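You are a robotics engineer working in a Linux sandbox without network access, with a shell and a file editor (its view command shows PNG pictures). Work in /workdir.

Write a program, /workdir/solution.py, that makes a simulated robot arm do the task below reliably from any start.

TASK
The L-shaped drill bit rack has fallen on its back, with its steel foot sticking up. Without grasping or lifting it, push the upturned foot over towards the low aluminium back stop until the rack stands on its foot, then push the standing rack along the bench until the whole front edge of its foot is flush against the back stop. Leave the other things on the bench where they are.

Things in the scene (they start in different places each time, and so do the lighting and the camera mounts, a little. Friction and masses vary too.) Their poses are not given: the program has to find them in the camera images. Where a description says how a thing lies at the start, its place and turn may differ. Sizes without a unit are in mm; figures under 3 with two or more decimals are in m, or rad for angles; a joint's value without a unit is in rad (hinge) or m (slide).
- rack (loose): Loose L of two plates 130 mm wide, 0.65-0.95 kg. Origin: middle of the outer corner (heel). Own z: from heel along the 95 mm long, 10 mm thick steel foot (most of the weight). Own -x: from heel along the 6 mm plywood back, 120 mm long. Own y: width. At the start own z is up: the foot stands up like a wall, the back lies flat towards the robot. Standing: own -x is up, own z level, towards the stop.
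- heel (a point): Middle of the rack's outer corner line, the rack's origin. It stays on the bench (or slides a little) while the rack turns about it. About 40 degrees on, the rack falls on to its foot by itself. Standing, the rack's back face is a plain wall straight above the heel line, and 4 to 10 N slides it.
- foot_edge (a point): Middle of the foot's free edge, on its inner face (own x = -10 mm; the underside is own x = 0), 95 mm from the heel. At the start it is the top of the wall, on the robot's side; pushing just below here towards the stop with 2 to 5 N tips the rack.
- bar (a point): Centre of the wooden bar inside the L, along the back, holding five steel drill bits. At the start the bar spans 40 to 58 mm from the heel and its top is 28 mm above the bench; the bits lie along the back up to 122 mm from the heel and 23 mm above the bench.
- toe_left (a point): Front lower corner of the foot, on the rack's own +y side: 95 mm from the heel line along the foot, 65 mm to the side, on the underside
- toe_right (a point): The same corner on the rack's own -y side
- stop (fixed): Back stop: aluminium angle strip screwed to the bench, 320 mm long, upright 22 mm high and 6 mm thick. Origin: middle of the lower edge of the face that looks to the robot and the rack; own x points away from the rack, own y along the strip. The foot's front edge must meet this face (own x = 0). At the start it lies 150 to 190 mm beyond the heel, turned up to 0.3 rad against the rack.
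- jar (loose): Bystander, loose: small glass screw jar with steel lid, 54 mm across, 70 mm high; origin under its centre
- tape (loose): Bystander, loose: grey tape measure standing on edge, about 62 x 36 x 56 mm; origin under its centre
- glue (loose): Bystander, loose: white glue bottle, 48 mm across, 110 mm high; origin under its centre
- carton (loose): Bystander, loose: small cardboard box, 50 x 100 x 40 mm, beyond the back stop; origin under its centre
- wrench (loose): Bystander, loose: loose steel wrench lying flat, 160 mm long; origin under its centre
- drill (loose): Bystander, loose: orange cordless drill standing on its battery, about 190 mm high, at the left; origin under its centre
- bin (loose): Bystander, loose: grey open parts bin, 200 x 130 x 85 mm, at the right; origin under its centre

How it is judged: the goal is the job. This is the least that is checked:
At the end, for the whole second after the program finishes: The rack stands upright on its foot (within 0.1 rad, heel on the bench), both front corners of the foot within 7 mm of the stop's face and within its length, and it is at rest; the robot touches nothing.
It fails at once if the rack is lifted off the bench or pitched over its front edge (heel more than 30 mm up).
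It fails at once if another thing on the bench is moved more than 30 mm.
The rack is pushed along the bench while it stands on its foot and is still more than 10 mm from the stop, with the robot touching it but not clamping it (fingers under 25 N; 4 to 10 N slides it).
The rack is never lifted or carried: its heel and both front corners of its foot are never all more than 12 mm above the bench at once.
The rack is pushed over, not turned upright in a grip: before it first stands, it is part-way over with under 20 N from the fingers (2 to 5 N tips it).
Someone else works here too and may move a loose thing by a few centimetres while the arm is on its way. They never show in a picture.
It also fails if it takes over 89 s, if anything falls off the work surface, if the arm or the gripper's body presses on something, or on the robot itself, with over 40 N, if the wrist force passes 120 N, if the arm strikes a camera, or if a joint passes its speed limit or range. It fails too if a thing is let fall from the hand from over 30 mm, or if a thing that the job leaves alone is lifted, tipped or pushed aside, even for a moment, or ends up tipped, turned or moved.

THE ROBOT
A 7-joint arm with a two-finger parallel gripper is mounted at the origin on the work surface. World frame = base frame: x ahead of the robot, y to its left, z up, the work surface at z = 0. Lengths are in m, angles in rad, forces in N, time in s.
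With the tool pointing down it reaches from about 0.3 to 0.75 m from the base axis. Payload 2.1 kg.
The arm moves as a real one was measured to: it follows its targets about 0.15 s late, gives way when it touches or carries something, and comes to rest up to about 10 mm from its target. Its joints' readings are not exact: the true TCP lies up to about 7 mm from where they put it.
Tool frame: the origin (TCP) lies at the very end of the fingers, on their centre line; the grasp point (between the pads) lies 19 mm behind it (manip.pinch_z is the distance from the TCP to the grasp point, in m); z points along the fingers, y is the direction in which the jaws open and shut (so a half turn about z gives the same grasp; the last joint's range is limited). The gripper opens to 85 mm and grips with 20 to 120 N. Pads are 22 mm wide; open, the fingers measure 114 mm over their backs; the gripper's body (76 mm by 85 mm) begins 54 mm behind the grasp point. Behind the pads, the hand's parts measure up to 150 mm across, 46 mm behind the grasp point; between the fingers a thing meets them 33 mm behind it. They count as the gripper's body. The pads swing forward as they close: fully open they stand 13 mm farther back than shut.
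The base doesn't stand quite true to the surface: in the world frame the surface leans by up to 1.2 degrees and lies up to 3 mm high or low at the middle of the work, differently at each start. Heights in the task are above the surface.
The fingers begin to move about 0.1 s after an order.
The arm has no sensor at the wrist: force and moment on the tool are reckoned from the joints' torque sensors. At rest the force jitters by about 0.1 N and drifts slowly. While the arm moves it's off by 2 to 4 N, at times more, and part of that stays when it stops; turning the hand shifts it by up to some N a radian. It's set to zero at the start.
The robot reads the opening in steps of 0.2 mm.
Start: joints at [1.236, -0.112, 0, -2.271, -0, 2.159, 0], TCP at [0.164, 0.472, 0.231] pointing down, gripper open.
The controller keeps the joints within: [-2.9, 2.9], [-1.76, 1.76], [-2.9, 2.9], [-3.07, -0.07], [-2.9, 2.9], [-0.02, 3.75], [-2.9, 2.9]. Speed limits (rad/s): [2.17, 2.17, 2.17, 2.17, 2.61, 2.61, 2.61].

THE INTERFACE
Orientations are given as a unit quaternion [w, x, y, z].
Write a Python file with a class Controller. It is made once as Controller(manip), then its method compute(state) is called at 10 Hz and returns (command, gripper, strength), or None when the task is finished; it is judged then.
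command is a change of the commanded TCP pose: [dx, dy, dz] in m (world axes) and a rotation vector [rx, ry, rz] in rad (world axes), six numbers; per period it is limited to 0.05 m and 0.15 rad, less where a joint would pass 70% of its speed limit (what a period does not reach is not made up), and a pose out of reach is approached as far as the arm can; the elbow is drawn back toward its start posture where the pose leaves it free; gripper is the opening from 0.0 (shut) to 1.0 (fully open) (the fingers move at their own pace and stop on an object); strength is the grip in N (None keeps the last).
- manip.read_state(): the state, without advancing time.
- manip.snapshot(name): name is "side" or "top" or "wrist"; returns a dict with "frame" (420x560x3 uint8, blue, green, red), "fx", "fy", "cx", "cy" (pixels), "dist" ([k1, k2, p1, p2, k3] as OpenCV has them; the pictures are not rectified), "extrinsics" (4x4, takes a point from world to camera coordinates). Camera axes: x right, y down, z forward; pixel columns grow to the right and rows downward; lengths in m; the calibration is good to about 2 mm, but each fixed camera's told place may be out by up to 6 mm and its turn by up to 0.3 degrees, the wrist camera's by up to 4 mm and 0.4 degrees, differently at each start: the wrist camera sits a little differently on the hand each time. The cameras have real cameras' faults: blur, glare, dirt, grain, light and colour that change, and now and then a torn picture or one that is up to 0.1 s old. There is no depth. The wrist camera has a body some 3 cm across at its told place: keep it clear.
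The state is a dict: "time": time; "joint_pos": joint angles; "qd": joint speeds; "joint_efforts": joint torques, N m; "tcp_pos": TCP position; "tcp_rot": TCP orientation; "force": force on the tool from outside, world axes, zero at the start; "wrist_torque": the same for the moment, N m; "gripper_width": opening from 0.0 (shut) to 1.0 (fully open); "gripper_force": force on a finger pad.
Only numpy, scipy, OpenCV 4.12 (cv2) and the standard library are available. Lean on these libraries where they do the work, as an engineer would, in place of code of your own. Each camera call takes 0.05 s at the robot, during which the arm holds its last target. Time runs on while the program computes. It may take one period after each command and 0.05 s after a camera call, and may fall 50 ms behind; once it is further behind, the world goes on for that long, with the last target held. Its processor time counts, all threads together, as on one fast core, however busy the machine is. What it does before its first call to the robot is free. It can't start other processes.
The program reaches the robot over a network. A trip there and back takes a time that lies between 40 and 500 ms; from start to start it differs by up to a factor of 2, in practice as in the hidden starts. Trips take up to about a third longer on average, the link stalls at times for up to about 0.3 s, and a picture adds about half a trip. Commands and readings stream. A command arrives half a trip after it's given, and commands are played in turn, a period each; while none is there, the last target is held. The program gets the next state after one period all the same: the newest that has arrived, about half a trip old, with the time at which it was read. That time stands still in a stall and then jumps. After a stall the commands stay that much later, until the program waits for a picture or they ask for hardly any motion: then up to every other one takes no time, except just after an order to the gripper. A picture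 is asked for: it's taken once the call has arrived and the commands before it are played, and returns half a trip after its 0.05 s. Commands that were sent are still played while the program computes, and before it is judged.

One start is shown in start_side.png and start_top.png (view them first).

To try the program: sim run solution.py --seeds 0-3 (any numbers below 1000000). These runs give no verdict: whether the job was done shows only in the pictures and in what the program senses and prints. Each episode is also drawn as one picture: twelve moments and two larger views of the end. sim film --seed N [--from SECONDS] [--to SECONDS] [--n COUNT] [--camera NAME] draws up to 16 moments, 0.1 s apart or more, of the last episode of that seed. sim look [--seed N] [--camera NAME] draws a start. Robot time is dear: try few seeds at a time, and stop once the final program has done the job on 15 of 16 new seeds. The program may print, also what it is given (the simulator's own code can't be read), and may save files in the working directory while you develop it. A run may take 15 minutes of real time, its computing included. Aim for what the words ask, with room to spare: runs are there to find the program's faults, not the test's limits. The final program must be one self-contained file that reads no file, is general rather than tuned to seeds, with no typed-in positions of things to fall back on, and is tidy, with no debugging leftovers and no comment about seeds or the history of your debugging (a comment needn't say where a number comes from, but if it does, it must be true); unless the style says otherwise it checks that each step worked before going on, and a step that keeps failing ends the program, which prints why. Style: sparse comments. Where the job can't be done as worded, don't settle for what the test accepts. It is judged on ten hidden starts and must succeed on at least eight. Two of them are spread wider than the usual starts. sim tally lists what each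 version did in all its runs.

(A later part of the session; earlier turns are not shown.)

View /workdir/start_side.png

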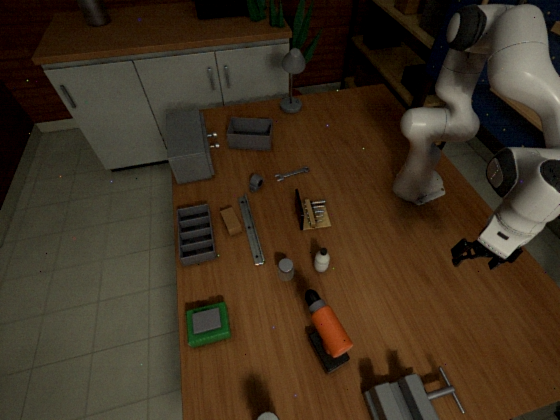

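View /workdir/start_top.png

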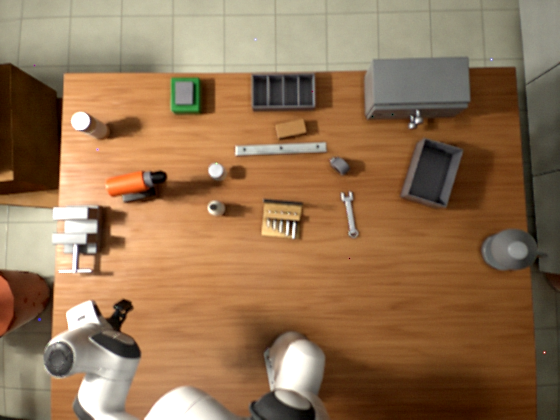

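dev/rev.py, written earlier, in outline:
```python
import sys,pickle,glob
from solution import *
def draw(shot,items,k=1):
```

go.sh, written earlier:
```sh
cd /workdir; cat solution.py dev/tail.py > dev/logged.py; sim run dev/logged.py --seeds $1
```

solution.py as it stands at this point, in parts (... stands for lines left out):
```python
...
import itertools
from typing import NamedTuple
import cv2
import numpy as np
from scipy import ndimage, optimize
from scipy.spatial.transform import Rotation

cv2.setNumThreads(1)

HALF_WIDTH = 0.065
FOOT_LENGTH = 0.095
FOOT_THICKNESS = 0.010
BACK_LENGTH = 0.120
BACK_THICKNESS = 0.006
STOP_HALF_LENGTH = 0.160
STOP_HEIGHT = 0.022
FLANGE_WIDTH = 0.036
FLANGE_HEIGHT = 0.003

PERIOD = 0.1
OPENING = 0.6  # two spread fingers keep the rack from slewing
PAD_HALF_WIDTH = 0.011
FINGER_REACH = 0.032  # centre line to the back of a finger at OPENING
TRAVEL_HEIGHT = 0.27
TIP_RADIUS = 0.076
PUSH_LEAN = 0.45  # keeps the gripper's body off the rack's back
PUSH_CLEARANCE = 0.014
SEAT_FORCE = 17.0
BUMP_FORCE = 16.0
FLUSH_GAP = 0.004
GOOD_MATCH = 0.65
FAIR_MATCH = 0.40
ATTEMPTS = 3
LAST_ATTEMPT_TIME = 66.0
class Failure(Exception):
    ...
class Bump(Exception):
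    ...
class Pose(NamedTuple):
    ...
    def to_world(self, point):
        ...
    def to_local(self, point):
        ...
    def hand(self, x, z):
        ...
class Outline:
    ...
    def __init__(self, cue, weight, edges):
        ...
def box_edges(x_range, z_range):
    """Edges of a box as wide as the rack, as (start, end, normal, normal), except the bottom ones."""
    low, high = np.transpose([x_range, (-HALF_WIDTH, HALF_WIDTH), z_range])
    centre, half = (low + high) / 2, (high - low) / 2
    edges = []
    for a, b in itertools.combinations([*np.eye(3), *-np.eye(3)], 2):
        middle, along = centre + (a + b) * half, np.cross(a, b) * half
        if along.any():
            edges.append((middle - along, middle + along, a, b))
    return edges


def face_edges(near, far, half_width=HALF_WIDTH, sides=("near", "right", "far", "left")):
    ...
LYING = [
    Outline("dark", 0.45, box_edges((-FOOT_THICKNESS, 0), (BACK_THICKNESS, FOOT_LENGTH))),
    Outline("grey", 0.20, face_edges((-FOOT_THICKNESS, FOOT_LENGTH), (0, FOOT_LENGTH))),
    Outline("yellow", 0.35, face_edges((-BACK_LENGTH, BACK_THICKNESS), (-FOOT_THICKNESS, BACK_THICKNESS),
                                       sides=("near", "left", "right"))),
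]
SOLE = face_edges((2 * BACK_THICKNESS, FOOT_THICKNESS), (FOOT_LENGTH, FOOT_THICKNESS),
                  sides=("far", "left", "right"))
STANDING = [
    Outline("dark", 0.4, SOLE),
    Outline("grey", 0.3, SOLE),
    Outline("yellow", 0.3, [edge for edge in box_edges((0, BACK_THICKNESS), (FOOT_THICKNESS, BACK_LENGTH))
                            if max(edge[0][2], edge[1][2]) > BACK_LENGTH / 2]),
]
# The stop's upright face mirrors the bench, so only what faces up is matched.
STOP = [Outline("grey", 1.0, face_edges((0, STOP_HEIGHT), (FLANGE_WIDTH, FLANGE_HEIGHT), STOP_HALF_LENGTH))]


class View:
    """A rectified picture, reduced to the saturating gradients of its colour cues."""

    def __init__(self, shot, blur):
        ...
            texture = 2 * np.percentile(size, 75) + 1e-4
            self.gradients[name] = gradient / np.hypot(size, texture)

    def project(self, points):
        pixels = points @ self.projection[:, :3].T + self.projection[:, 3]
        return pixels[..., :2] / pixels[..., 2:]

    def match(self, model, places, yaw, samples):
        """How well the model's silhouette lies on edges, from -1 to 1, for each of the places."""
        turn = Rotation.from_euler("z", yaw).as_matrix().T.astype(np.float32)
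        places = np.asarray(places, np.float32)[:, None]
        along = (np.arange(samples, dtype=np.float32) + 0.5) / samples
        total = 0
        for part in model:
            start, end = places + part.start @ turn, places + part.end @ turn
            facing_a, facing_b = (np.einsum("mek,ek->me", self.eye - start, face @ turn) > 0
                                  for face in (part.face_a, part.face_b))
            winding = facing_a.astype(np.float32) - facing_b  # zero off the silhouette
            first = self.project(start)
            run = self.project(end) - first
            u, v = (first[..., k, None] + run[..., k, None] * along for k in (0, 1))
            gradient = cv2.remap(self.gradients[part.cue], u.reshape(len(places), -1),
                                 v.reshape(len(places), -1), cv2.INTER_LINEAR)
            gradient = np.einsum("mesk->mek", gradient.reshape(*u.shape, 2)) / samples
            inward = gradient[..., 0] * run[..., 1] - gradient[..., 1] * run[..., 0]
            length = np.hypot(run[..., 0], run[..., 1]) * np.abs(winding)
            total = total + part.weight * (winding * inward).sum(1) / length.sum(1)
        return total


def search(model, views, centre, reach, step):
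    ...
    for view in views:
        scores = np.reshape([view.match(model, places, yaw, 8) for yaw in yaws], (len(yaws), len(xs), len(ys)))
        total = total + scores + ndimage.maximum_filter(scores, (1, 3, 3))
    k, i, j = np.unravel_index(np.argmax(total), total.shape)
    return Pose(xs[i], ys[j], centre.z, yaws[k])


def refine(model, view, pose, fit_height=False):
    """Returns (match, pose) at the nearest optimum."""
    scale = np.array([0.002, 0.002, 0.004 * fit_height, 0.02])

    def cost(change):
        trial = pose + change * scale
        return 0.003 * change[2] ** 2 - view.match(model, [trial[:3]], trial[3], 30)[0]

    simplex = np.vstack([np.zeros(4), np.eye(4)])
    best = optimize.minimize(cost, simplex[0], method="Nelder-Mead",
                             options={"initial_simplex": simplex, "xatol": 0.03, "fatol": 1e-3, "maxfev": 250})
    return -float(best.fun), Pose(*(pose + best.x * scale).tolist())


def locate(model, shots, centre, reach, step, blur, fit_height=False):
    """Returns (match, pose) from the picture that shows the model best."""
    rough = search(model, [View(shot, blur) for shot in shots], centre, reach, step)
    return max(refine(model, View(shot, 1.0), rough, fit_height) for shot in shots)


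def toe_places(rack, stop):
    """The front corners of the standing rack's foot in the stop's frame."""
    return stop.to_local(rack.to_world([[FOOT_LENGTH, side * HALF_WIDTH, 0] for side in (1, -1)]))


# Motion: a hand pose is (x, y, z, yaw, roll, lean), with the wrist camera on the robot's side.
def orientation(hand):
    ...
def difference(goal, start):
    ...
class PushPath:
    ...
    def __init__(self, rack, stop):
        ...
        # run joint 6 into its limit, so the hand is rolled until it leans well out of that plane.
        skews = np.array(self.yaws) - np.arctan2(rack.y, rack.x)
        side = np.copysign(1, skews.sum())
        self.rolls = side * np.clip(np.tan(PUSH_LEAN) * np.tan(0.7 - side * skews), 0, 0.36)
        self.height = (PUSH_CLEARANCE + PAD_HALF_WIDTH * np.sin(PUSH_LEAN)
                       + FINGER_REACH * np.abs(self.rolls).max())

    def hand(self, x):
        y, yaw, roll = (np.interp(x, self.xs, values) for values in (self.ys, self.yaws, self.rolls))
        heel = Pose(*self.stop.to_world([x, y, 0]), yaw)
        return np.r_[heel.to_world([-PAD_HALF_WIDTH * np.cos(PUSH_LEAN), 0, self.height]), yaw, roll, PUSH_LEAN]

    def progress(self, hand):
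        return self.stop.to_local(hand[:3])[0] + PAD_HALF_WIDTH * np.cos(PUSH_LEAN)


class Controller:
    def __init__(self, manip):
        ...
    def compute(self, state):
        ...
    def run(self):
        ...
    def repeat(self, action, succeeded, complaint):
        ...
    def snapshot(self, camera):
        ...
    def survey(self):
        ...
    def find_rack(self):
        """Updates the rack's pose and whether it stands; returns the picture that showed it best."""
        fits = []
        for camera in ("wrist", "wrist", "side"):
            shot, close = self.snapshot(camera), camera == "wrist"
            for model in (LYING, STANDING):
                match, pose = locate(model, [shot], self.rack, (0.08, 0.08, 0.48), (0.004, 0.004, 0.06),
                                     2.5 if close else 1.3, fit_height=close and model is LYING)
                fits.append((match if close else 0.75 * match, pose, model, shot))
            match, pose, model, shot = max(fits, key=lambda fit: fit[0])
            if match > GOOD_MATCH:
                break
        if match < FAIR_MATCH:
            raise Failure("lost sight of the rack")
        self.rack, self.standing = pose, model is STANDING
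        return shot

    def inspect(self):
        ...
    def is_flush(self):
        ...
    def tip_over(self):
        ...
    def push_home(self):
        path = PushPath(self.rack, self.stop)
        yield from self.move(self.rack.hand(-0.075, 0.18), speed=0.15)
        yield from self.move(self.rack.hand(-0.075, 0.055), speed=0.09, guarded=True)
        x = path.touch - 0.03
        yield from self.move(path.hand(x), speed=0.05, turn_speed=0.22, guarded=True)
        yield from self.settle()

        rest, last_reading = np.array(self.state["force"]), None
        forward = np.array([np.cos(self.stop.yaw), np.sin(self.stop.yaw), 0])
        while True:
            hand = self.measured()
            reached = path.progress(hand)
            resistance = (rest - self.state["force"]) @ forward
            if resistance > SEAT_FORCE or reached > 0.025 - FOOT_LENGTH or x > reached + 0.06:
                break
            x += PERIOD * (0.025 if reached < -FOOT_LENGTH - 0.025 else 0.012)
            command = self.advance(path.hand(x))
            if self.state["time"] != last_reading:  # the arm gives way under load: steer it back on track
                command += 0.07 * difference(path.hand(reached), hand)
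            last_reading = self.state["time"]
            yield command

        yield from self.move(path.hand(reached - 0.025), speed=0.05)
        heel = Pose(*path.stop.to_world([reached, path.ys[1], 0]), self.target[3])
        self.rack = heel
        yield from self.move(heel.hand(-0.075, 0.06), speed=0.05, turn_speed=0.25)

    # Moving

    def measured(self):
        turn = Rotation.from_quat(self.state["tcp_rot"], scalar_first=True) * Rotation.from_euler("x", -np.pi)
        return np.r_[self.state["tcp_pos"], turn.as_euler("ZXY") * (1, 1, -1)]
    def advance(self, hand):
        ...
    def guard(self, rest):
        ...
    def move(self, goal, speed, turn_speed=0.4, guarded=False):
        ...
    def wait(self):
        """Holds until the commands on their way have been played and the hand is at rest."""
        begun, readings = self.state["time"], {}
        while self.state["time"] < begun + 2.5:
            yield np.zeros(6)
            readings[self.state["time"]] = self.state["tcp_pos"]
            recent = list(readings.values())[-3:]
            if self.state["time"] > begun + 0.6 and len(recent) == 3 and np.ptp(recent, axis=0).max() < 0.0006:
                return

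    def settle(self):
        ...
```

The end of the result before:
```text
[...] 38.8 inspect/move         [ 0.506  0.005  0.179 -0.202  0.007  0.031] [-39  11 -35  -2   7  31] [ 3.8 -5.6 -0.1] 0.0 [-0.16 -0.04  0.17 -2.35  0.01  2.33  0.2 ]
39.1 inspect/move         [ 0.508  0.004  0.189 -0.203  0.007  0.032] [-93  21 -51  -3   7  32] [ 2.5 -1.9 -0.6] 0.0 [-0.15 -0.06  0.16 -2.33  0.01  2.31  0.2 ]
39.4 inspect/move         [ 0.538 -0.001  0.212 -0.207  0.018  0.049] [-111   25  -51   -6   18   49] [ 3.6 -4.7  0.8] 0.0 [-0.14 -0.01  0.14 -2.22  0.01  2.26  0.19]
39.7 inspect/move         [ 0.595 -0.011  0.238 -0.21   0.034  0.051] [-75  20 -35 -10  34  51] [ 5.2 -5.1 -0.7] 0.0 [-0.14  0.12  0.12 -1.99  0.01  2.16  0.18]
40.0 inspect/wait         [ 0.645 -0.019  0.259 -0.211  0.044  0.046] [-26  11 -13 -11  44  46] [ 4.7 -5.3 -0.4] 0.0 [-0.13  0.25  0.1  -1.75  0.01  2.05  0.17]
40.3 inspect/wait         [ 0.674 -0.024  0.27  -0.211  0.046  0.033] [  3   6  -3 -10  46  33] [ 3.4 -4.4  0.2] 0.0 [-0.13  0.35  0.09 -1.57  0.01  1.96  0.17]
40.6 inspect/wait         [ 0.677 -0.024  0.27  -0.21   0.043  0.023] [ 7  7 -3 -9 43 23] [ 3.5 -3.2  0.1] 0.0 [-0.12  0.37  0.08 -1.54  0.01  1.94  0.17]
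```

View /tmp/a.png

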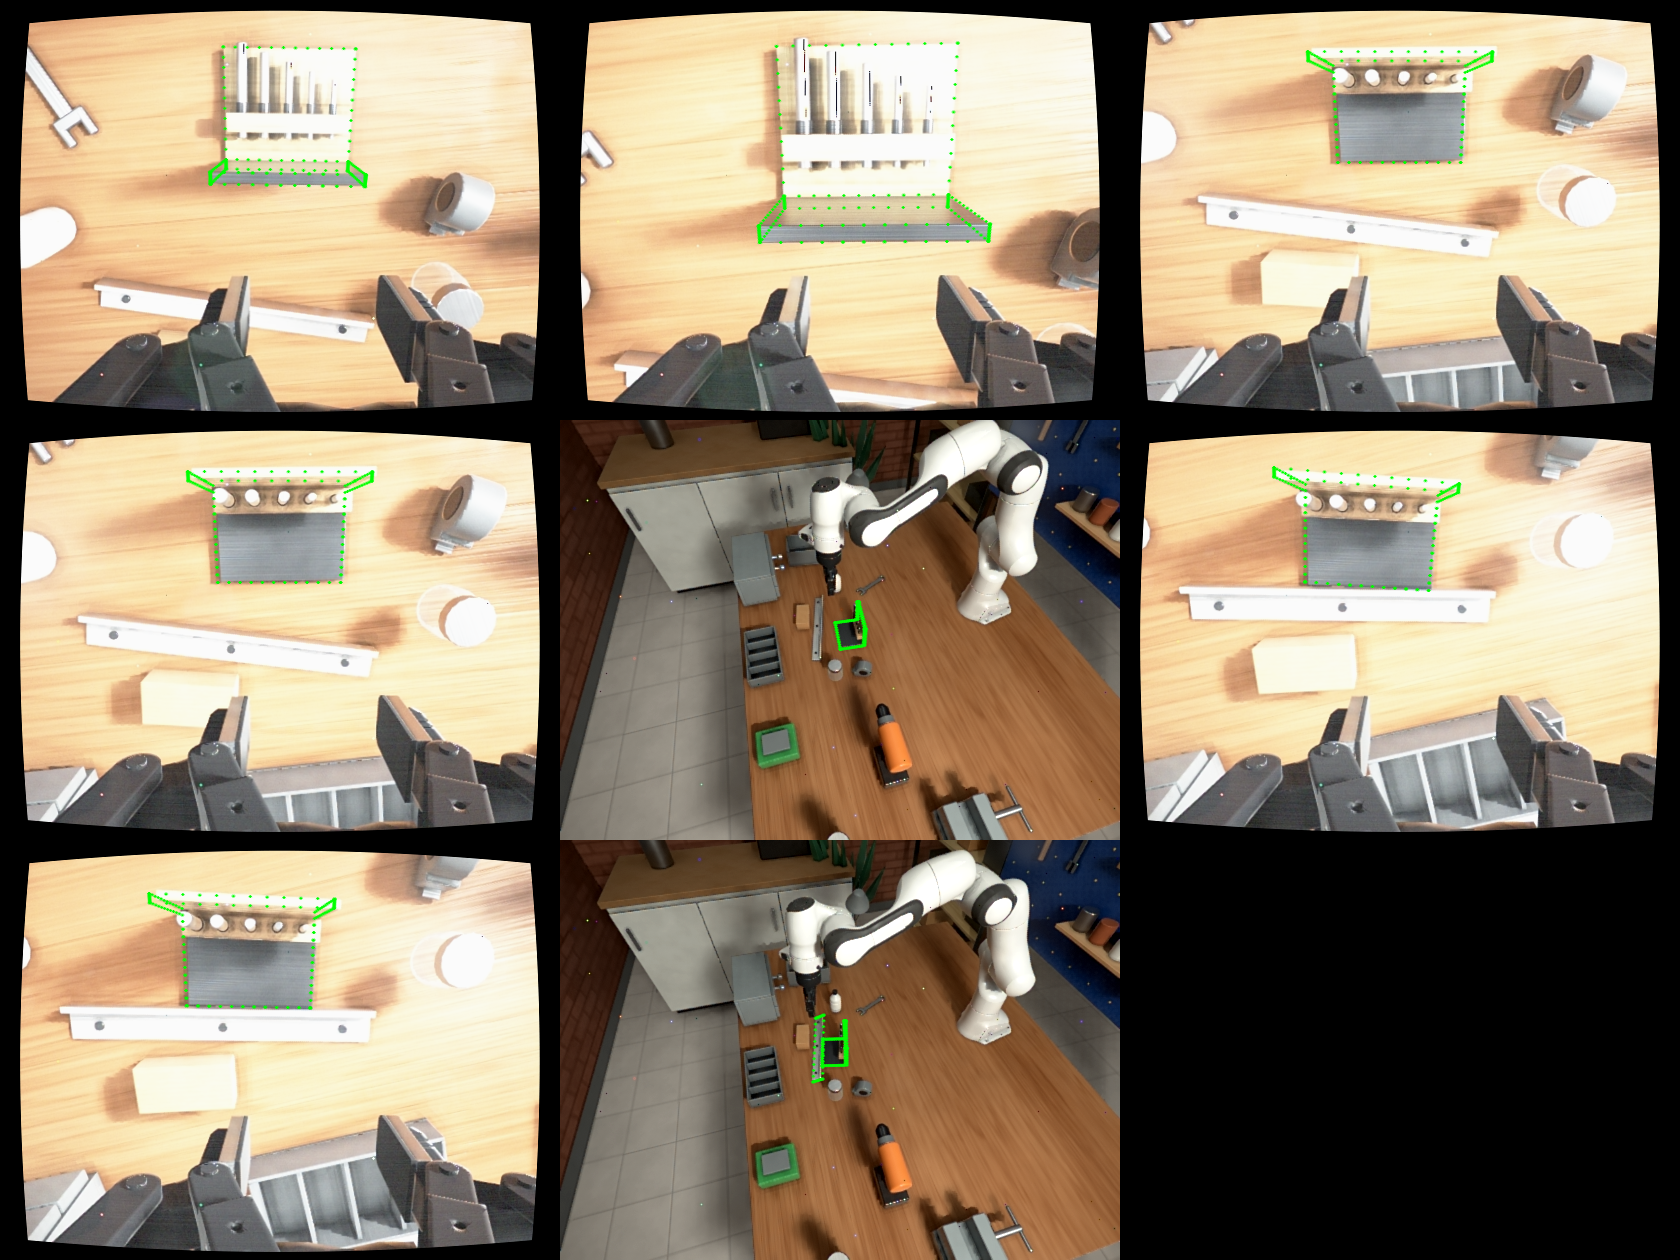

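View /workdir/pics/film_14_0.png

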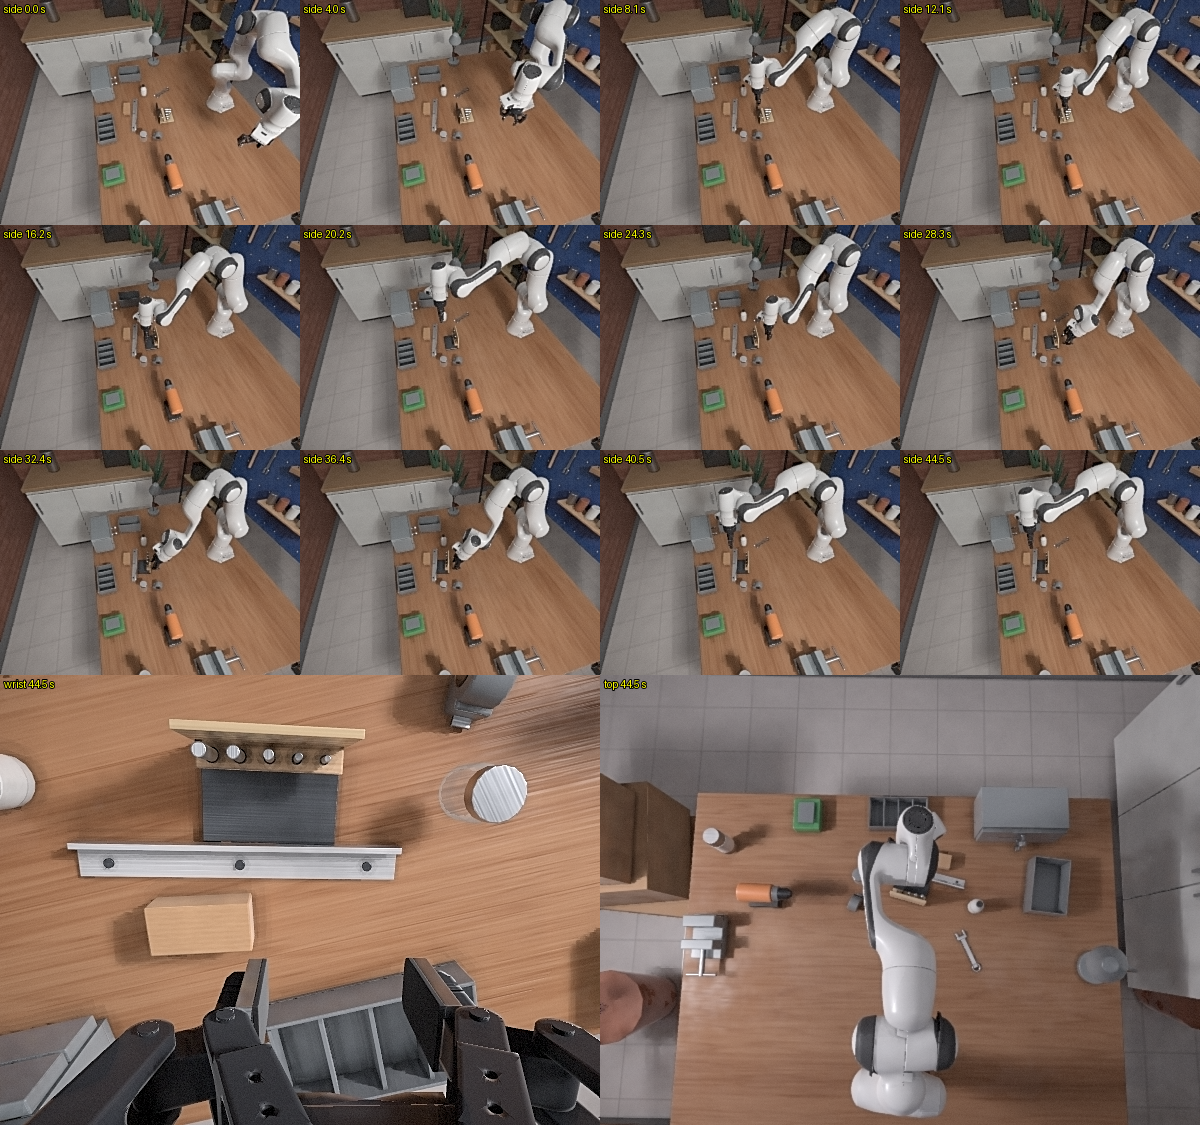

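```bash
cd /workdir; cat > dev/edges.py <<'E'
import sys;sys.path[:0]=['dev']
from rev import *
pics,log,fits=pickle.load(open(sys.argv[1],'rb'))
for n,ids,sc,pose,c in fits:
    if n=='STAND' and sc>.44:
        v=View(pics[ids[0]],1.0);print(pics[ids[0]]['name'],sc)
        E=face_edges((.03,.01),(.095,.01))+face_edges((.028,.058),(.095,.01),sides=('near',))+face_edges((0,.12),(.006,.12))+[e for e in box_edges((0,.006),(.01,.12)) if abs(e[0][2]-e[1][2])>.05]
        for e in E:
            with np.errstate(all='ignore'): print('  ',np.array(e[0]),np.array(e[1]),np.array([v.match([Outline(c,1,[e])],[pose[:3]],pose[3],30)[0] for c in('dark','grey','yellow')]))
E
python3 dev/edges.py data/run_1799214236462.pkl | head -70; sim film --seed 0 --from 13.6 --to 15.8 --n 12 --camera side
```

```text
wrist 0.48790575229640076
   [0.03  0.065 0.01 ] [ 0.03  -0.065  0.01 ] [-0.332  0.364  0.377]
   [ 0.03  -0.065  0.01 ] [ 0.095 -0.065  0.01 ] [0.452 0.901 0.877]
   [ 0.095 -0.065  0.01 ] [0.095 0.065 0.01 ] [0.906 0.807 0.48 ]
   [0.095 0.065 0.01 ] [0.03  0.065 0.01 ] [0.769 0.753 0.679]
   [0.028 0.065 0.058] [ 0.028 -0.065  0.058] [0.695 0.734 0.691]
   [0.    0.065 0.12 ] [ 0.    -0.065  0.12 ] [-0.005  0.01   0.005]
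   [ 0.    -0.065  0.12 ] [ 0.006 -0.065  0.12 ] [-0.007  0.146  0.049]
   [ 0.006 -0.065  0.12 ] [0.006 0.065 0.12 ] [-0.272  0.443  0.443]
   [0.006 0.065 0.12 ] [0.    0.065 0.12 ] [ 0.198 -0.127 -0.164]
   [0.006 0.065 0.01 ] [0.006 0.065 0.12 ] [ 0.148 -0.25  -0.14 ]
   [ 0.006 -0.065  0.12 ] [ 0.006 -0.065  0.01 ] [-0.084  0.196  0.216]
   [0.    0.065 0.01 ] [0.    0.065 0.12 ] [nan nan nan]
   [ 0.    -0.065  0.01 ] [ 0.    -0.065  0.12 ] [nan nan nan]
wrist 0.4898554889869363
   [0.03  0.065 0.01 ] [ 0.03  -0.065  0.01 ] [-0.245  0.253  0.31 ]
   [ 0.03  -0.065  0.01 ] [ 0.095 -0.065  0.01 ] [0.482 0.9   0.886]
   [ 0.095 -0.065  0.01 ] [0.095 0.065 0.01 ] [0.913 0.786 0.439]
   [0.095 0.065 0.01 ] [0.03  0.065 0.01 ] [0.775 0.741 0.674]
   [0.028 0.065 0.058] [ 0.028 -0.065  0.058] [0.666 0.729 0.69 ]
   [0.    0.065 0.12 ] [ 0.    -0.065  0.12 ] [-0.007  0.016  0.004]
   [ 0.    -0.065  0.12 ] [ 0.006 -0.065  0.12 ] [0.019 0.078 0.016]
   [ 0.006 -0.065  0.12 ] [0.006 0.065 0.12 ] [-0.272  0.441  0.437]
   [0.006 0.065 0.12 ] [0.    0.065 0.12 ] [ 0.192 -0.141 -0.149]
   [0.006 0.065 0.01 ] [0.006 0.065 0.12 ] [ 0.155 -0.275 -0.132]
   [ 0.006 -0.065  0.12 ] [ 0.006 -0.065  0.01 ] [-0.119  0.253  0.26 ]
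   [0.    0.065 0.01 ] [0.    0.065 0.12 ] [nan nan nan]
   [ 0.    -0.065  0.01 ] [ 0.    -0.065  0.12 ] [nan nan nan]
side 0.7488027228385143
   [0.03  0.065 0.01 ] [ 0.03  -0.065  0.01 ] [0.496 0.827 0.807]
   [ 0.03  -0.065  0.01 ] [ 0.095 -0.065  0.01 ] [0.729 0.911 0.911]
   [ 0.095 -0.065  0.01 ] [0.095 0.065 0.01 ] [0.847 0.928 0.915]
   [0.095 0.065 0.01 ] [0.03  0.065 0.01 ] [0.677 0.887 0.9  ]
   [0.028 0.065 0.058] [ 0.028 -0.065  0.058] [0.474 0.065 0.036]
   [0.    0.065 0.12 ] [ 0.    -0.065  0.12 ] [-0.559  0.837  0.851]
   [ 0.    -0.065  0.12 ] [ 0.006 -0.065  0.12 ] [-0.412  0.698  0.656]
   [ 0.006 -0.065  0.12 ] [0.006 0.065 0.12 ] [-0.894  0.239  0.321]
   [0.006 0.065 0.12 ] [0.    0.065 0.12 ] [-0.173  0.216  0.175]
   [0.006 0.065 0.01 ] [0.006 0.065 0.12 ] [nan nan nan]
   [ 0.006 -0.065  0.12 ] [ 0.006 -0.065  0.01 ] [-0.472 -0.347  0.087]
   [0.    0.065 0.01 ] [0.    0.065 0.12 ] [-0.767  0.912  0.923]
   [ 0.    -0.065  0.01 ] [ 0.    -0.065  0.12 ] [nan nan nan]
wrist 0.4481322758523967
   [0.03  0.065 0.01 ] [ 0.03  -0.065  0.01 ] [0.592 0.813 0.768]
   [ 0.03  -0.065  0.01 ] [ 0.095 -0.065  0.01 ] [0.183 0.96  0.951]
   [ 0.095 -0.065  0.01 ] [0.095 0.065 0.01 ] [0.164 0.665 0.662]
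   [0.095 0.065 0.01 ] [0.03  0.065 0.01 ] [0.735 0.919 0.898]
   [0.028 0.065 0.058] [ 0.028 -0.065  0.058] [0.806 0.679 0.535]
   [0.    0.065 0.12 ] [ 0.    -0.065  0.12 ] [-0.522  0.717  0.489]
   [ 0.    -0.065  0.12 ] [ 0.006 -0.065  0.12 ] [-0.517  0.747  0.634]
   [ 0.006 -0.065  0.12 ] [0.006 0.065 0.12 ] [-0.659  0.791  0.668]
   [0.006 0.065 0.12 ] [0.    0.065 0.12 ] [-0.16   0.357  0.111]
   [0.006 0.065 0.01 ] [0.006 0.065 0.12 ] [ 0.206 -0.183 -0.234]
   [ 0.006 -0.065  0.12 ] [ 0.006 -0.065  0.01 ] [-0.232  0.198  0.152]
   [0.    0.065 0.01 ] [0.    0.065 0.12 ] [nan nan nan]
   [ 0.    -0.065  0.01 ] [ 0.    -0.065  0.12 ] [nan nan nan]
wrist 0.4913950868924689
   [0.03  0.065 0.01 ] [ 0.03  -0.065  0.01 ] [0.339 0.758 0.698]
   [ 0.03  -0.065  0.01 ] [ 0.095 -0.065  0.01 ] [0.288 0.919 0.91 ]
   [ 0.095 -0.065  0.01 ] [0.095 0.065 0.01 ] [0.789 0.559 0.587]
   [0.095 0.065 0.01 ] [0.03  0.065 0.01 ] [0.651 0.887 0.871]
   [0.028 0.065 0.058] [ 0.028 -0.065  0.058] [0.916 0.585 0.516]
   [0.    0.065 0.12 ] [ 0.    -0.065  0.12 ] [-0.435  0.617  0.335]
   [ 0.    -0.065  0.12 ] [ 0.006 -0.065  0.12 ] [ 0.014 -0.045  0.003]
   [ 0.006 -0.065  0.12 ] [0.006 0.065 0.12 ] [-0.601  0.74   0.676]
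   [0.006 0.065 0.12 ] [0.    0.065 0.12 ] [ 0.008 -0.018 -0.008]
   [0.006 0.065 0.01 ] [0.006 0.065 0.12 ] [-0.406  0.443  0.415]
   [ 0.006 -0.065  0.12 ] [ 0.006 -0.065  0.01 ] [ 0.016 -0.075 -0.061]
   [0.    0.065 0.01 ] [0.    0.065 0.12 ] [nan nan nan]
   [ 0.    -0.065  0.01 ] [ 0.    -0.065  0.12 ] [nan nan nan]
picture: /workdir/pics/part_0_0.png
```

View /workdir/pics/part_0_0.png

```bash
cd /workdir; python3 - <<'E'
import sys;sys.path[:0]=['dev']
from rev import *
pics,log,fits=pickle.load(open('data/run_1799214236462.pkl','rb'))
f=[]
for n,ids,sc,pose,c in fits:
    if n=='STAND' and sc>.44 and ids[0] in(4,8):
        f+= [draw(pics[ids[0]],[(STANDING,Pose(*pose))],3)[90:690,400:1200]]
sheet(f,2)
E
```

View /tmp/a.png

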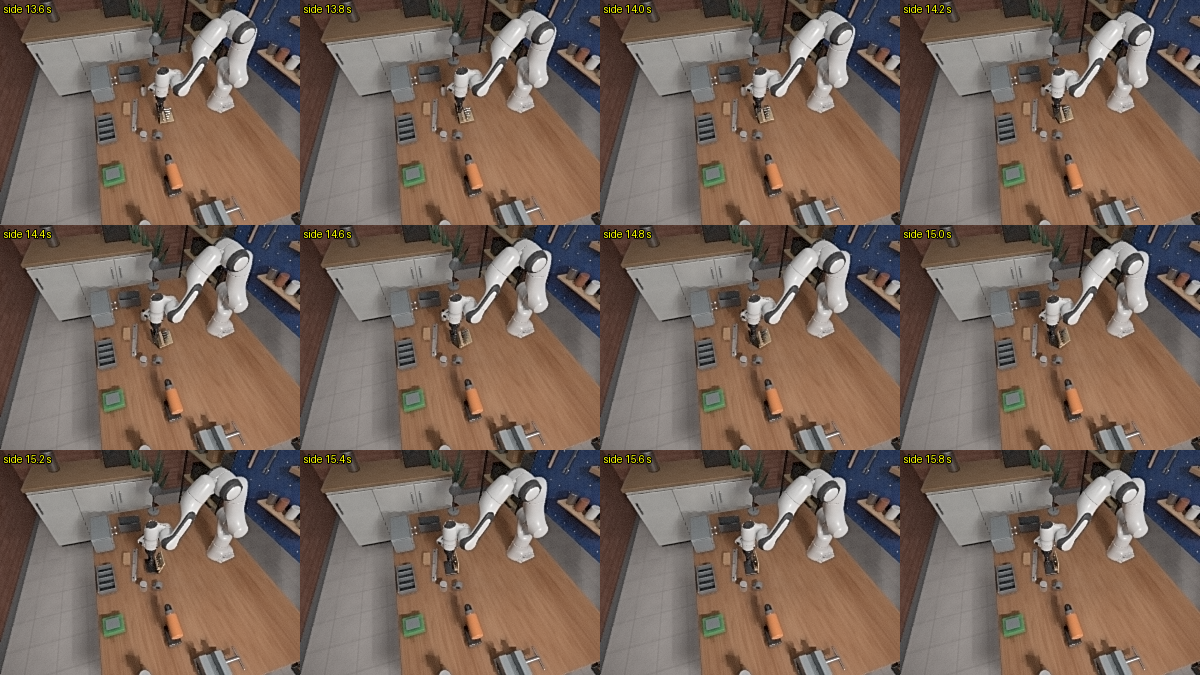

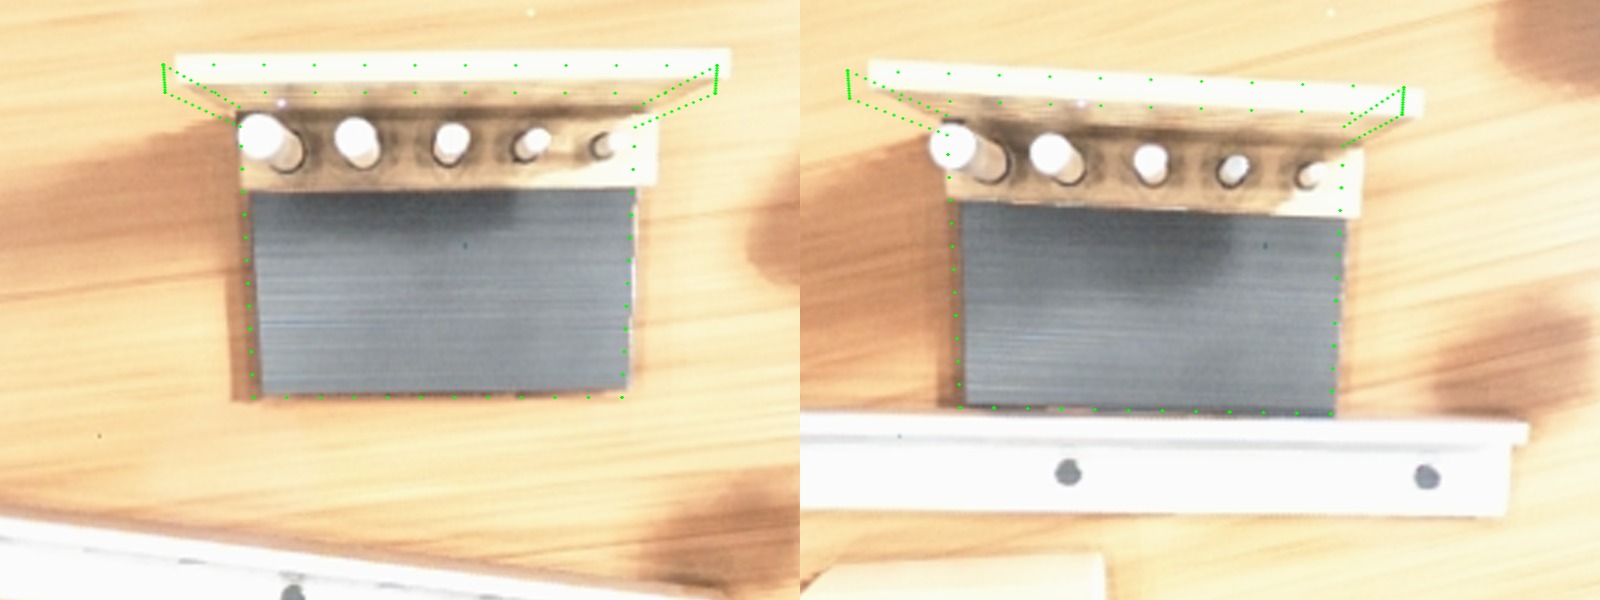

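```bash
cd /workdir; python3 - <<'E'
s=open('solution.py').read()
def rep(a,b):
    global s
    assert s.count(a)==1,a
    s=s.replace(a,b)
rep('''BACK_THICKNESS = 0.006
''','''BACK_THICKNESS = 0.006
BAR_EDGE = (0.028, 0.058)  # (x, z) on the standing rack
''')
rep(", as (start, end, normal, normal), except the bottom ones.",", as (start, end, face normal, face normal).")
a=s.index('SOLE = ');b=s.index("# The stop's upright")
s=s[:a]+'''BARE_FOOT = (face_edges((BAR_EDGE[0], FOOT_THICKNESS), (FOOT_LENGTH, FOOT_THICKNESS), sides=("far", "left", "right"))
             + face_edges(BAR_EDGE, (FOOT_LENGTH, FOOT_THICKNESS), sides=("near",)))
STANDING = [
    Outline("dark", 0.4, BARE_FOOT),
    Outline("grey", 0.35, BARE_FOOT),
    Outline("yellow", 0.25, face_edges((0, BACK_LENGTH), (BACK_THICKNESS, BACK_LENGTH), sides=("near", "left", "right"))),
]
'''+s[b:]
rep('''def match(self, model, places, yaw, samples):''','''def match(self, model, places, yaw, samples, tilt=(0, 0)):''')
rep('''Rotation.from_euler("z", yaw).as_matrix().T''','''Rotation.from_euler("ZXY", [yaw, *tilt]).as_matrix().T''')
a=s.index('def refine');b=s.index("def toe_places")
s=s[:a]+'''def refine(model, view, pose, close):
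    """Returns (match, pose) at the nearest optimum. From close by, height and tilt are fitted too."""
    scale = np.array([0.002, 0.002, 0.004 * close, 0.02, 0.015 * close, 0.015 * close])
    stiffness = np.array([0, 0, 0.003, 0, 0.003, 0.003])
    start = np.r_[pose, 0, 0]

    def cost(change):
        trial = start + change * scale
        return stiffness @ change ** 2 - view.match(model, [trial[:3]], trial[3], 30, trial[4:])[0]

    simplex = np.vstack([np.zeros(6), np.eye(6)])
    best = optimize.minimize(cost, simplex[0], method="Nelder-Mead",
                             options={"initial_simplex": simplex, "xatol": 0.05, "fatol": 1e-3, "maxfev": 500})
    return -float(best.fun), Pose(*(start + best.x * scale)[:4].tolist())


def locate(model, shots, centre, reach, step, blur, close=False):
    """Returns (match, pose) from the picture that shows the model best."""
    views = [View(shot, blur) for shot in shots]
    rough = search(model, views, centre, reach, step)
    return max(refine(model, View(shot, 1.0), refine(model, view, rough, close)[1], close)
               for shot, view in zip(shots, views))


'''+s[b:]
rep("fit_height=close and model is LYING","close")
rep('''        yield from self.move(path.hand(reached - 0.025), speed=0.05)
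        heel = Pose(*path.stop.to_world([reached, path.ys[1], 0]), self.target[3])
        self.rack = heel
        yield from self.move(heel.hand(-0.075, 0.06), speed=0.05, turn_speed=0.25)
''','''        self.rack = path.heel(reached)
        back_off = forward * (reached - 0.025 - x) + (0, 0, 0.008)
        yield from self.move(self.target + np.r_[back_off, 0, 0, 0], speed=0.05)
        yield from self.move(self.rack.hand(-0.075, 0.06), speed=0.05, turn_speed=0.25)
''')
rep('''    def hand(self, x):
        y, yaw, roll = (np.interp(x, self.xs, values) for values in (self.ys, self.yaws, self.rolls))
        heel = Pose(*self.stop.to_world([x, y, 0]), yaw)
        return np.r_[heel.to_world([-PAD_HALF_WIDTH * np.cos(PUSH_LEAN), 0, self.height]), yaw, roll, PUSH_LEAN]
''','''    def heel(self, x):
        return Pose(*self.stop.to_world([x, np.interp(x, self.xs, self.ys), 0]), np.interp(x, self.xs, self.yaws))

    def hand(self, x):
        upright = self.heel(x).hand(-PAD_HALF_WIDTH * np.cos(PUSH_LEAN), self.height)
        return np.r_[upright[:4], np.interp(x, self.xs, self.rolls), PUSH_LEAN]
''')
rep("begun + 0.6","begun + 0.75")
open('solution.py','w').write(s)
E
cat > dev/refit.py <<'E'
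import sys,time;sys.path[:0]=['dev']
from rev import *
for fn in sys.argv[1:]:
  pics,log,fits=pickle.load(open(fn,'rb'));print(fn)
  for n,ids,sc,pose,c in fits:
    if len(ids)==1 and n!='STOP':
        p=pics[ids[0]];close=p['name']=='wrist';t=time.process_time()
        m,q=locate(MOD[n],[p],Pose(*c),(.08,.08,.48),(.004,.004,.06),2.5 if close else 1.3,close)
        print(n,p['name'],'%.2f'%sc,np.array(pose),'-> %.2f'%m,np.array(q),'%.2fs'%(time.process_time()-t))
E
python3 dev/refit.py data/run_*
```

```text
data/run_1799214236462.pkl
LYING wrist 0.86 [ 0.511 -0.012  0.004 -0.091] -> 0.87 [ 0.511 -0.012  0.005 -0.09 ] 0.21s
STAND wrist 0.40 [ 0.433 -0.009  0.    -0.089] -> 0.30 [ 0.48   0.008 -0.    -0.075] 0.17s
LYING wrist 0.85 [ 0.509 -0.008  0.002 -0.086] -> 0.86 [ 0.51  -0.008  0.003 -0.084] 0.25s
STAND wrist 0.34 [ 0.444  0.03   0.004 -0.09 ] -> 0.29 [ 0.482  0.009  0.005 -0.076] 0.20s
LYING wrist 0.37 [ 0.552 -0.01  -0.003 -0.086] -> 0.38 [ 0.552 -0.01  -0.006 -0.085] 0.24s
STAND wrist 0.49 [ 0.514 -0.017  0.002 -0.101] -> 0.79 [ 0.513 -0.017  0.007 -0.09 ] 0.24s
LYING wrist 0.36 [ 0.552 -0.01  -0.002 -0.083] -> 0.37 [ 0.552 -0.01  -0.004 -0.085] 0.22s
STAND wrist 0.49 [ 0.514 -0.017  0.002 -0.101] -> 0.78 [ 0.513 -0.017  0.01  -0.092] 0.19s
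LYING side 0.24 [ 0.538 -0.013  0.002 -0.504] -> 0.25 [ 0.541 -0.011  0.002 -0.454] 0.23s
STAND side 0.75 [ 0.504  0.006  0.002 -0.086] -> 0.71 [ 0.504  0.008  0.002 -0.107] 0.18s
LYING wrist 0.34 [ 0.604 -0.051 -0.002 -0.267] -> 0.34 [ 0.604 -0.05  -0.004 -0.261] 0.23s
STAND wrist 0.45 [ 0.569 -0.031  0.002 -0.286] -> 0.73 [ 0.569 -0.033  0.008 -0.251] 0.16s
LYING wrist 0.35 [ 0.604 -0.051 -0.002 -0.265] -> 0.35 [ 0.604 -0.051 -0.004 -0.266] 0.24s
STAND wrist 0.49 [ 0.569 -0.035  0.002 -0.233] -> 0.74 [ 0.569 -0.033  0.007 -0.249] 0.17s
LYING side 0.38 [ 0.648 -0.037  0.002 -0.255] -> 0.38 [ 0.648 -0.037  0.002 -0.254] 0.21s
STAND side 0.73 [ 0.56  -0.012  0.002 -0.231] -> 0.71 [ 0.56  -0.011  0.002 -0.253] 0.18s
```

```bash
cd /workdir; python3 - <<'E'
s=open('solution.py').read()
a='''        self.rack, self.standing = pose, model is STANDING
'''
b='''        self.standing = model is STANDING
        # The bench's height is best seen from the low look at the lying rack.
        self.rack = pose._replace(z=self.rack.z) if self.standing else pose
'''
assert a in s
open('solution.py','w').write(s.replace(a,b))
E
sh dev/go.sh 11,12,24,28
```

```text
seed 11: ran (72.93 s, 3.28 s of it while the program computed)
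  peaks (forces smoothed over 0.04 s; joint_speed as a share of its limit): {'wrist_N': 30.06, 'joint_speed': 0.42}
  printed:
    t=0.0 top
    t=0.0 side
        LYING ['top', 'side'] 0.70 [ 0.498  0.178  0.    -0.441]
        STOP ['top', 'side'] 0.95 [ 0.665  0.105  0.    -0.234]
    t=6.3 wrist
        LYING ['wrist'] 0.80 [ 0.501  0.166 -0.006 -0.46 ]
        STAND ['wrist'] 0.30 [ 0.425  0.2   -0.009 -0.448]
    t=9.0 wrist
        LYING ['wrist'] 0.81 [ 0.498  0.169 -0.008 -0.447]
        STAND ['wrist'] 0.35 [ 0.438  0.204 -0.01  -0.438]
    t=19.8 wrist
        LYING ['wrist'] 0.40 [ 0.539  0.156 -0.015 -0.45 ]
        STAND ['wrist'] 0.80 [ 0.501  0.16  -0.004 -0.436]
    Gaps from the foot's corners to the stop: 66.9 and 92.9 mm.
    t=38.6 wrist
        LYING ['wrist'] 0.34 [ 0.621  0.138 -0.011 -0.241]
        STAND ['wrist'] 0.74 [ 0.583  0.138 -0.001 -0.259]
        STOP ['wrist'] 0.78 [ 0.672  0.09  -0.008 -0.227]
    Gaps from the foot's corners to the stop: 0.3 and 4.4 mm.
    t=53.9 wrist
        LYING ['wrist'] 0.34 [ 0.621  0.138 -0.008 -0.235]
        STAND ['wrist'] 0.75 [ 0.583  0.138 -0.002 -0.264]
        STOP ['wrist'] 0.80 [ 0.672  0.089 -0.008 -0.226]
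    Gaps from the foot's corners to the stop: -0.2 and 4.7 mm.
    t=70.5 wrist
        LYING ['wrist'] 0.34 [ 0.621  0.138 -0.01  -0.247]
        STAND ['wrist'] 0.75 [ 0.583  0.138 -0.001 -0.265]
        STOP ['wrist'] 0.79 [ 0.672  0.089 -0.008 -0.227]
    Gaps from the foot's corners to the stop: 0.0 and 4.9 mm.
    Giving up: the rack does not come flush with the stop
    /workdir/data/run_1799214403369.pkl
seed 12: ran (43.68 s, 3.24 s of it while the program computed)
  peaks (forces smoothed over 0.04 s; joint_speed as a share of its limit): {'wrist_N': 23.58, 'joint_speed': 0.49}
  printed:
    t=0.0 top
    t=0.0 side
        LYING ['top', 'side'] 0.84 [ 0.479  0.147  0.    -0.397]
        STOP ['top', 'side'] 0.92 [ 0.658  0.136  0.    -0.155]
    t=6.3 wrist
        LYING ['wrist'] 0.74 [ 0.487  0.134 -0.006 -0.381]
        STAND ['wrist'] 0.33 [ 0.409  0.149 -0.001 -0.381]
    t=9.0 wrist
        LYING ['wrist'] 0.74 [ 0.486  0.137 -0.002 -0.377]
        STAND ['wrist'] 0.40 [ 0.421  0.16  -0.    -0.379]
    t=19.7 wrist
        LYING ['wrist'] 0.33 [ 0.528  0.123 -0.007 -0.382]
        STAND ['wrist'] 0.77 [ 0.49   0.127  0.005 -0.383]
    Gaps from the foot's corners to the stop: 57.3 and 86.7 mm.
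    t=39.7 wrist
        LYING ['wrist'] 0.35 [ 0.606  0.116 -0.003 -0.165]
        STAND ['wrist'] 0.55 [ 0.568  0.118 -0.002 -0.171]
    t=39.7 wrist
        LYING ['wrist'] 0.33 [ 0.606  0.116 -0.002 -0.165]
        STAND ['wrist'] 0.57 [ 0.568  0.118 -0.003 -0.17 ]
    t=39.7 side
        LYING ['side'] 0.28 [ 0.629  0.109 -0.002  0.319]
        STAND ['side'] 0.65 [ 0.56   0.127 -0.002 -0.152]
        STOP ['wrist'] 0.72 [ 0.666  0.122 -0.002 -0.152]
    Gaps from the foot's corners to the stop: 0.3 and 2.5 mm.
    Gaps from the foot's corners to the stop: 0.3 and 2.5 mm.
    Done: the rack stands flush against the stop.
    /workdir/data/run_1799214375353.pkl
seed 24: ran (42.43 s, 2.74 s of it while the program computed)
  peaks (forces smoothed over 0.04 s; joint_speed as a share of its limit): {'wrist_N': 23.57, 'joint_speed': 0.45}
  printed:
    t=0.0 top
    t=0.0 side
        LYING ['top', 'side'] 0.79 [ 0.523 -0.129  0.    -0.303]
        STOP ['top', 'side'] 0.97 [ 0.679 -0.121  0.     0.006]
    t=6.8 wrist
        LYING ['wrist'] 0.77 [ 0.517 -0.139 -0.002 -0.228]
        STAND ['wrist'] 0.37 [ 0.479 -0.148  0.001 -0.226]
    t=9.2 wrist
        LYING ['wrist'] 0.91 [ 0.517 -0.135 -0.003 -0.227]
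        STAND ['wrist'] 0.26 [ 0.454 -0.09   0.002 -0.225]
    t=20.0 wrist
        LYING ['wrist'] 0.37 [ 0.558 -0.152 -0.007 -0.223]
        STAND ['wrist'] 0.72 [ 0.52  -0.143 -0.001 -0.231]
    Gaps from the foot's corners to the stop: 52.4 and 82.9 mm.
    t=40.2 wrist
        LYING ['wrist'] 0.38 [ 0.63  -0.141 -0.007  0.001]
        STAND ['wrist'] 0.76 [ 0.591 -0.142 -0.     0.012]
        STOP ['wrist'] 0.51 [ 0.687 -0.145 -0.003  0.01 ]
    Gaps from the foot's corners to the stop: 1.3 and 1.1 mm.
    Gaps from the foot's corners to the stop: 1.3 and 1.1 mm.
    Done: the rack stands flush against the stop.
    /workdir/data/run_1799214372820.pkl
seed 28: ran (41.77 s, 2.7 s of it while the program computed)
  peaks (forces smoothed over 0.04 s; joint_speed as a share of its limit): {'wrist_N': 20.73, 'joint_speed': 0.55}
  printed:
    t=0.0 top
    t=0.0 side
        LYING ['top', 'side'] 0.82 [0.418 0.226 0.    0.021]
        STOP ['top', 'side'] 0.96 [ 0.602  0.196  0.    -0.234]
    t=5.5 wrist
        LYING ['wrist'] 0.69 [0.427 0.213 0.002 0.048]
        STAND ['wrist'] 0.30 [ 0.358  0.203 -0.002  0.05 ]
    t=8.0 wrist
        LYING ['wrist'] 0.80 [0.425 0.215 0.001 0.056]
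        STAND ['wrist'] 0.39 [0.355 0.19  0.005 0.059]
    t=18.6 wrist
        LYING ['wrist'] 0.34 [ 0.468  0.207 -0.007  0.047]
        STAND ['wrist'] 0.84 [0.43  0.209 0.003 0.047]
    Gaps from the foot's corners to the stop: 97.8 and 61.7 mm.
    t=39.6 wrist
        LYING ['wrist'] 0.34 [ 0.6    0.17  -0.    -0.214]
        STAND ['wrist'] 0.66 [ 0.517  0.188  0.005 -0.222]
        STOP ['wrist'] 0.72 [ 0.612  0.179  0.001 -0.226]
    Gaps from the foot's corners to the stop: -0.4 and -0.9 mm.
    Gaps from the foot's corners to the stop: -0.4 and -0.9 mm.
    Done: the rack stands flush against the stop.
    /workdir/data/run_1799214370973.pkl
seed 11 drawn, picture: /workdir/pics/film_18_11.png
seed 12 drawn, picture: /workdir/pics/film_18_12.png
seed 24 drawn, picture: /workdir/pics/film_18_24.png
seed 28 drawn, picture: /workdir/pics/film_18_28.png
4 run
```

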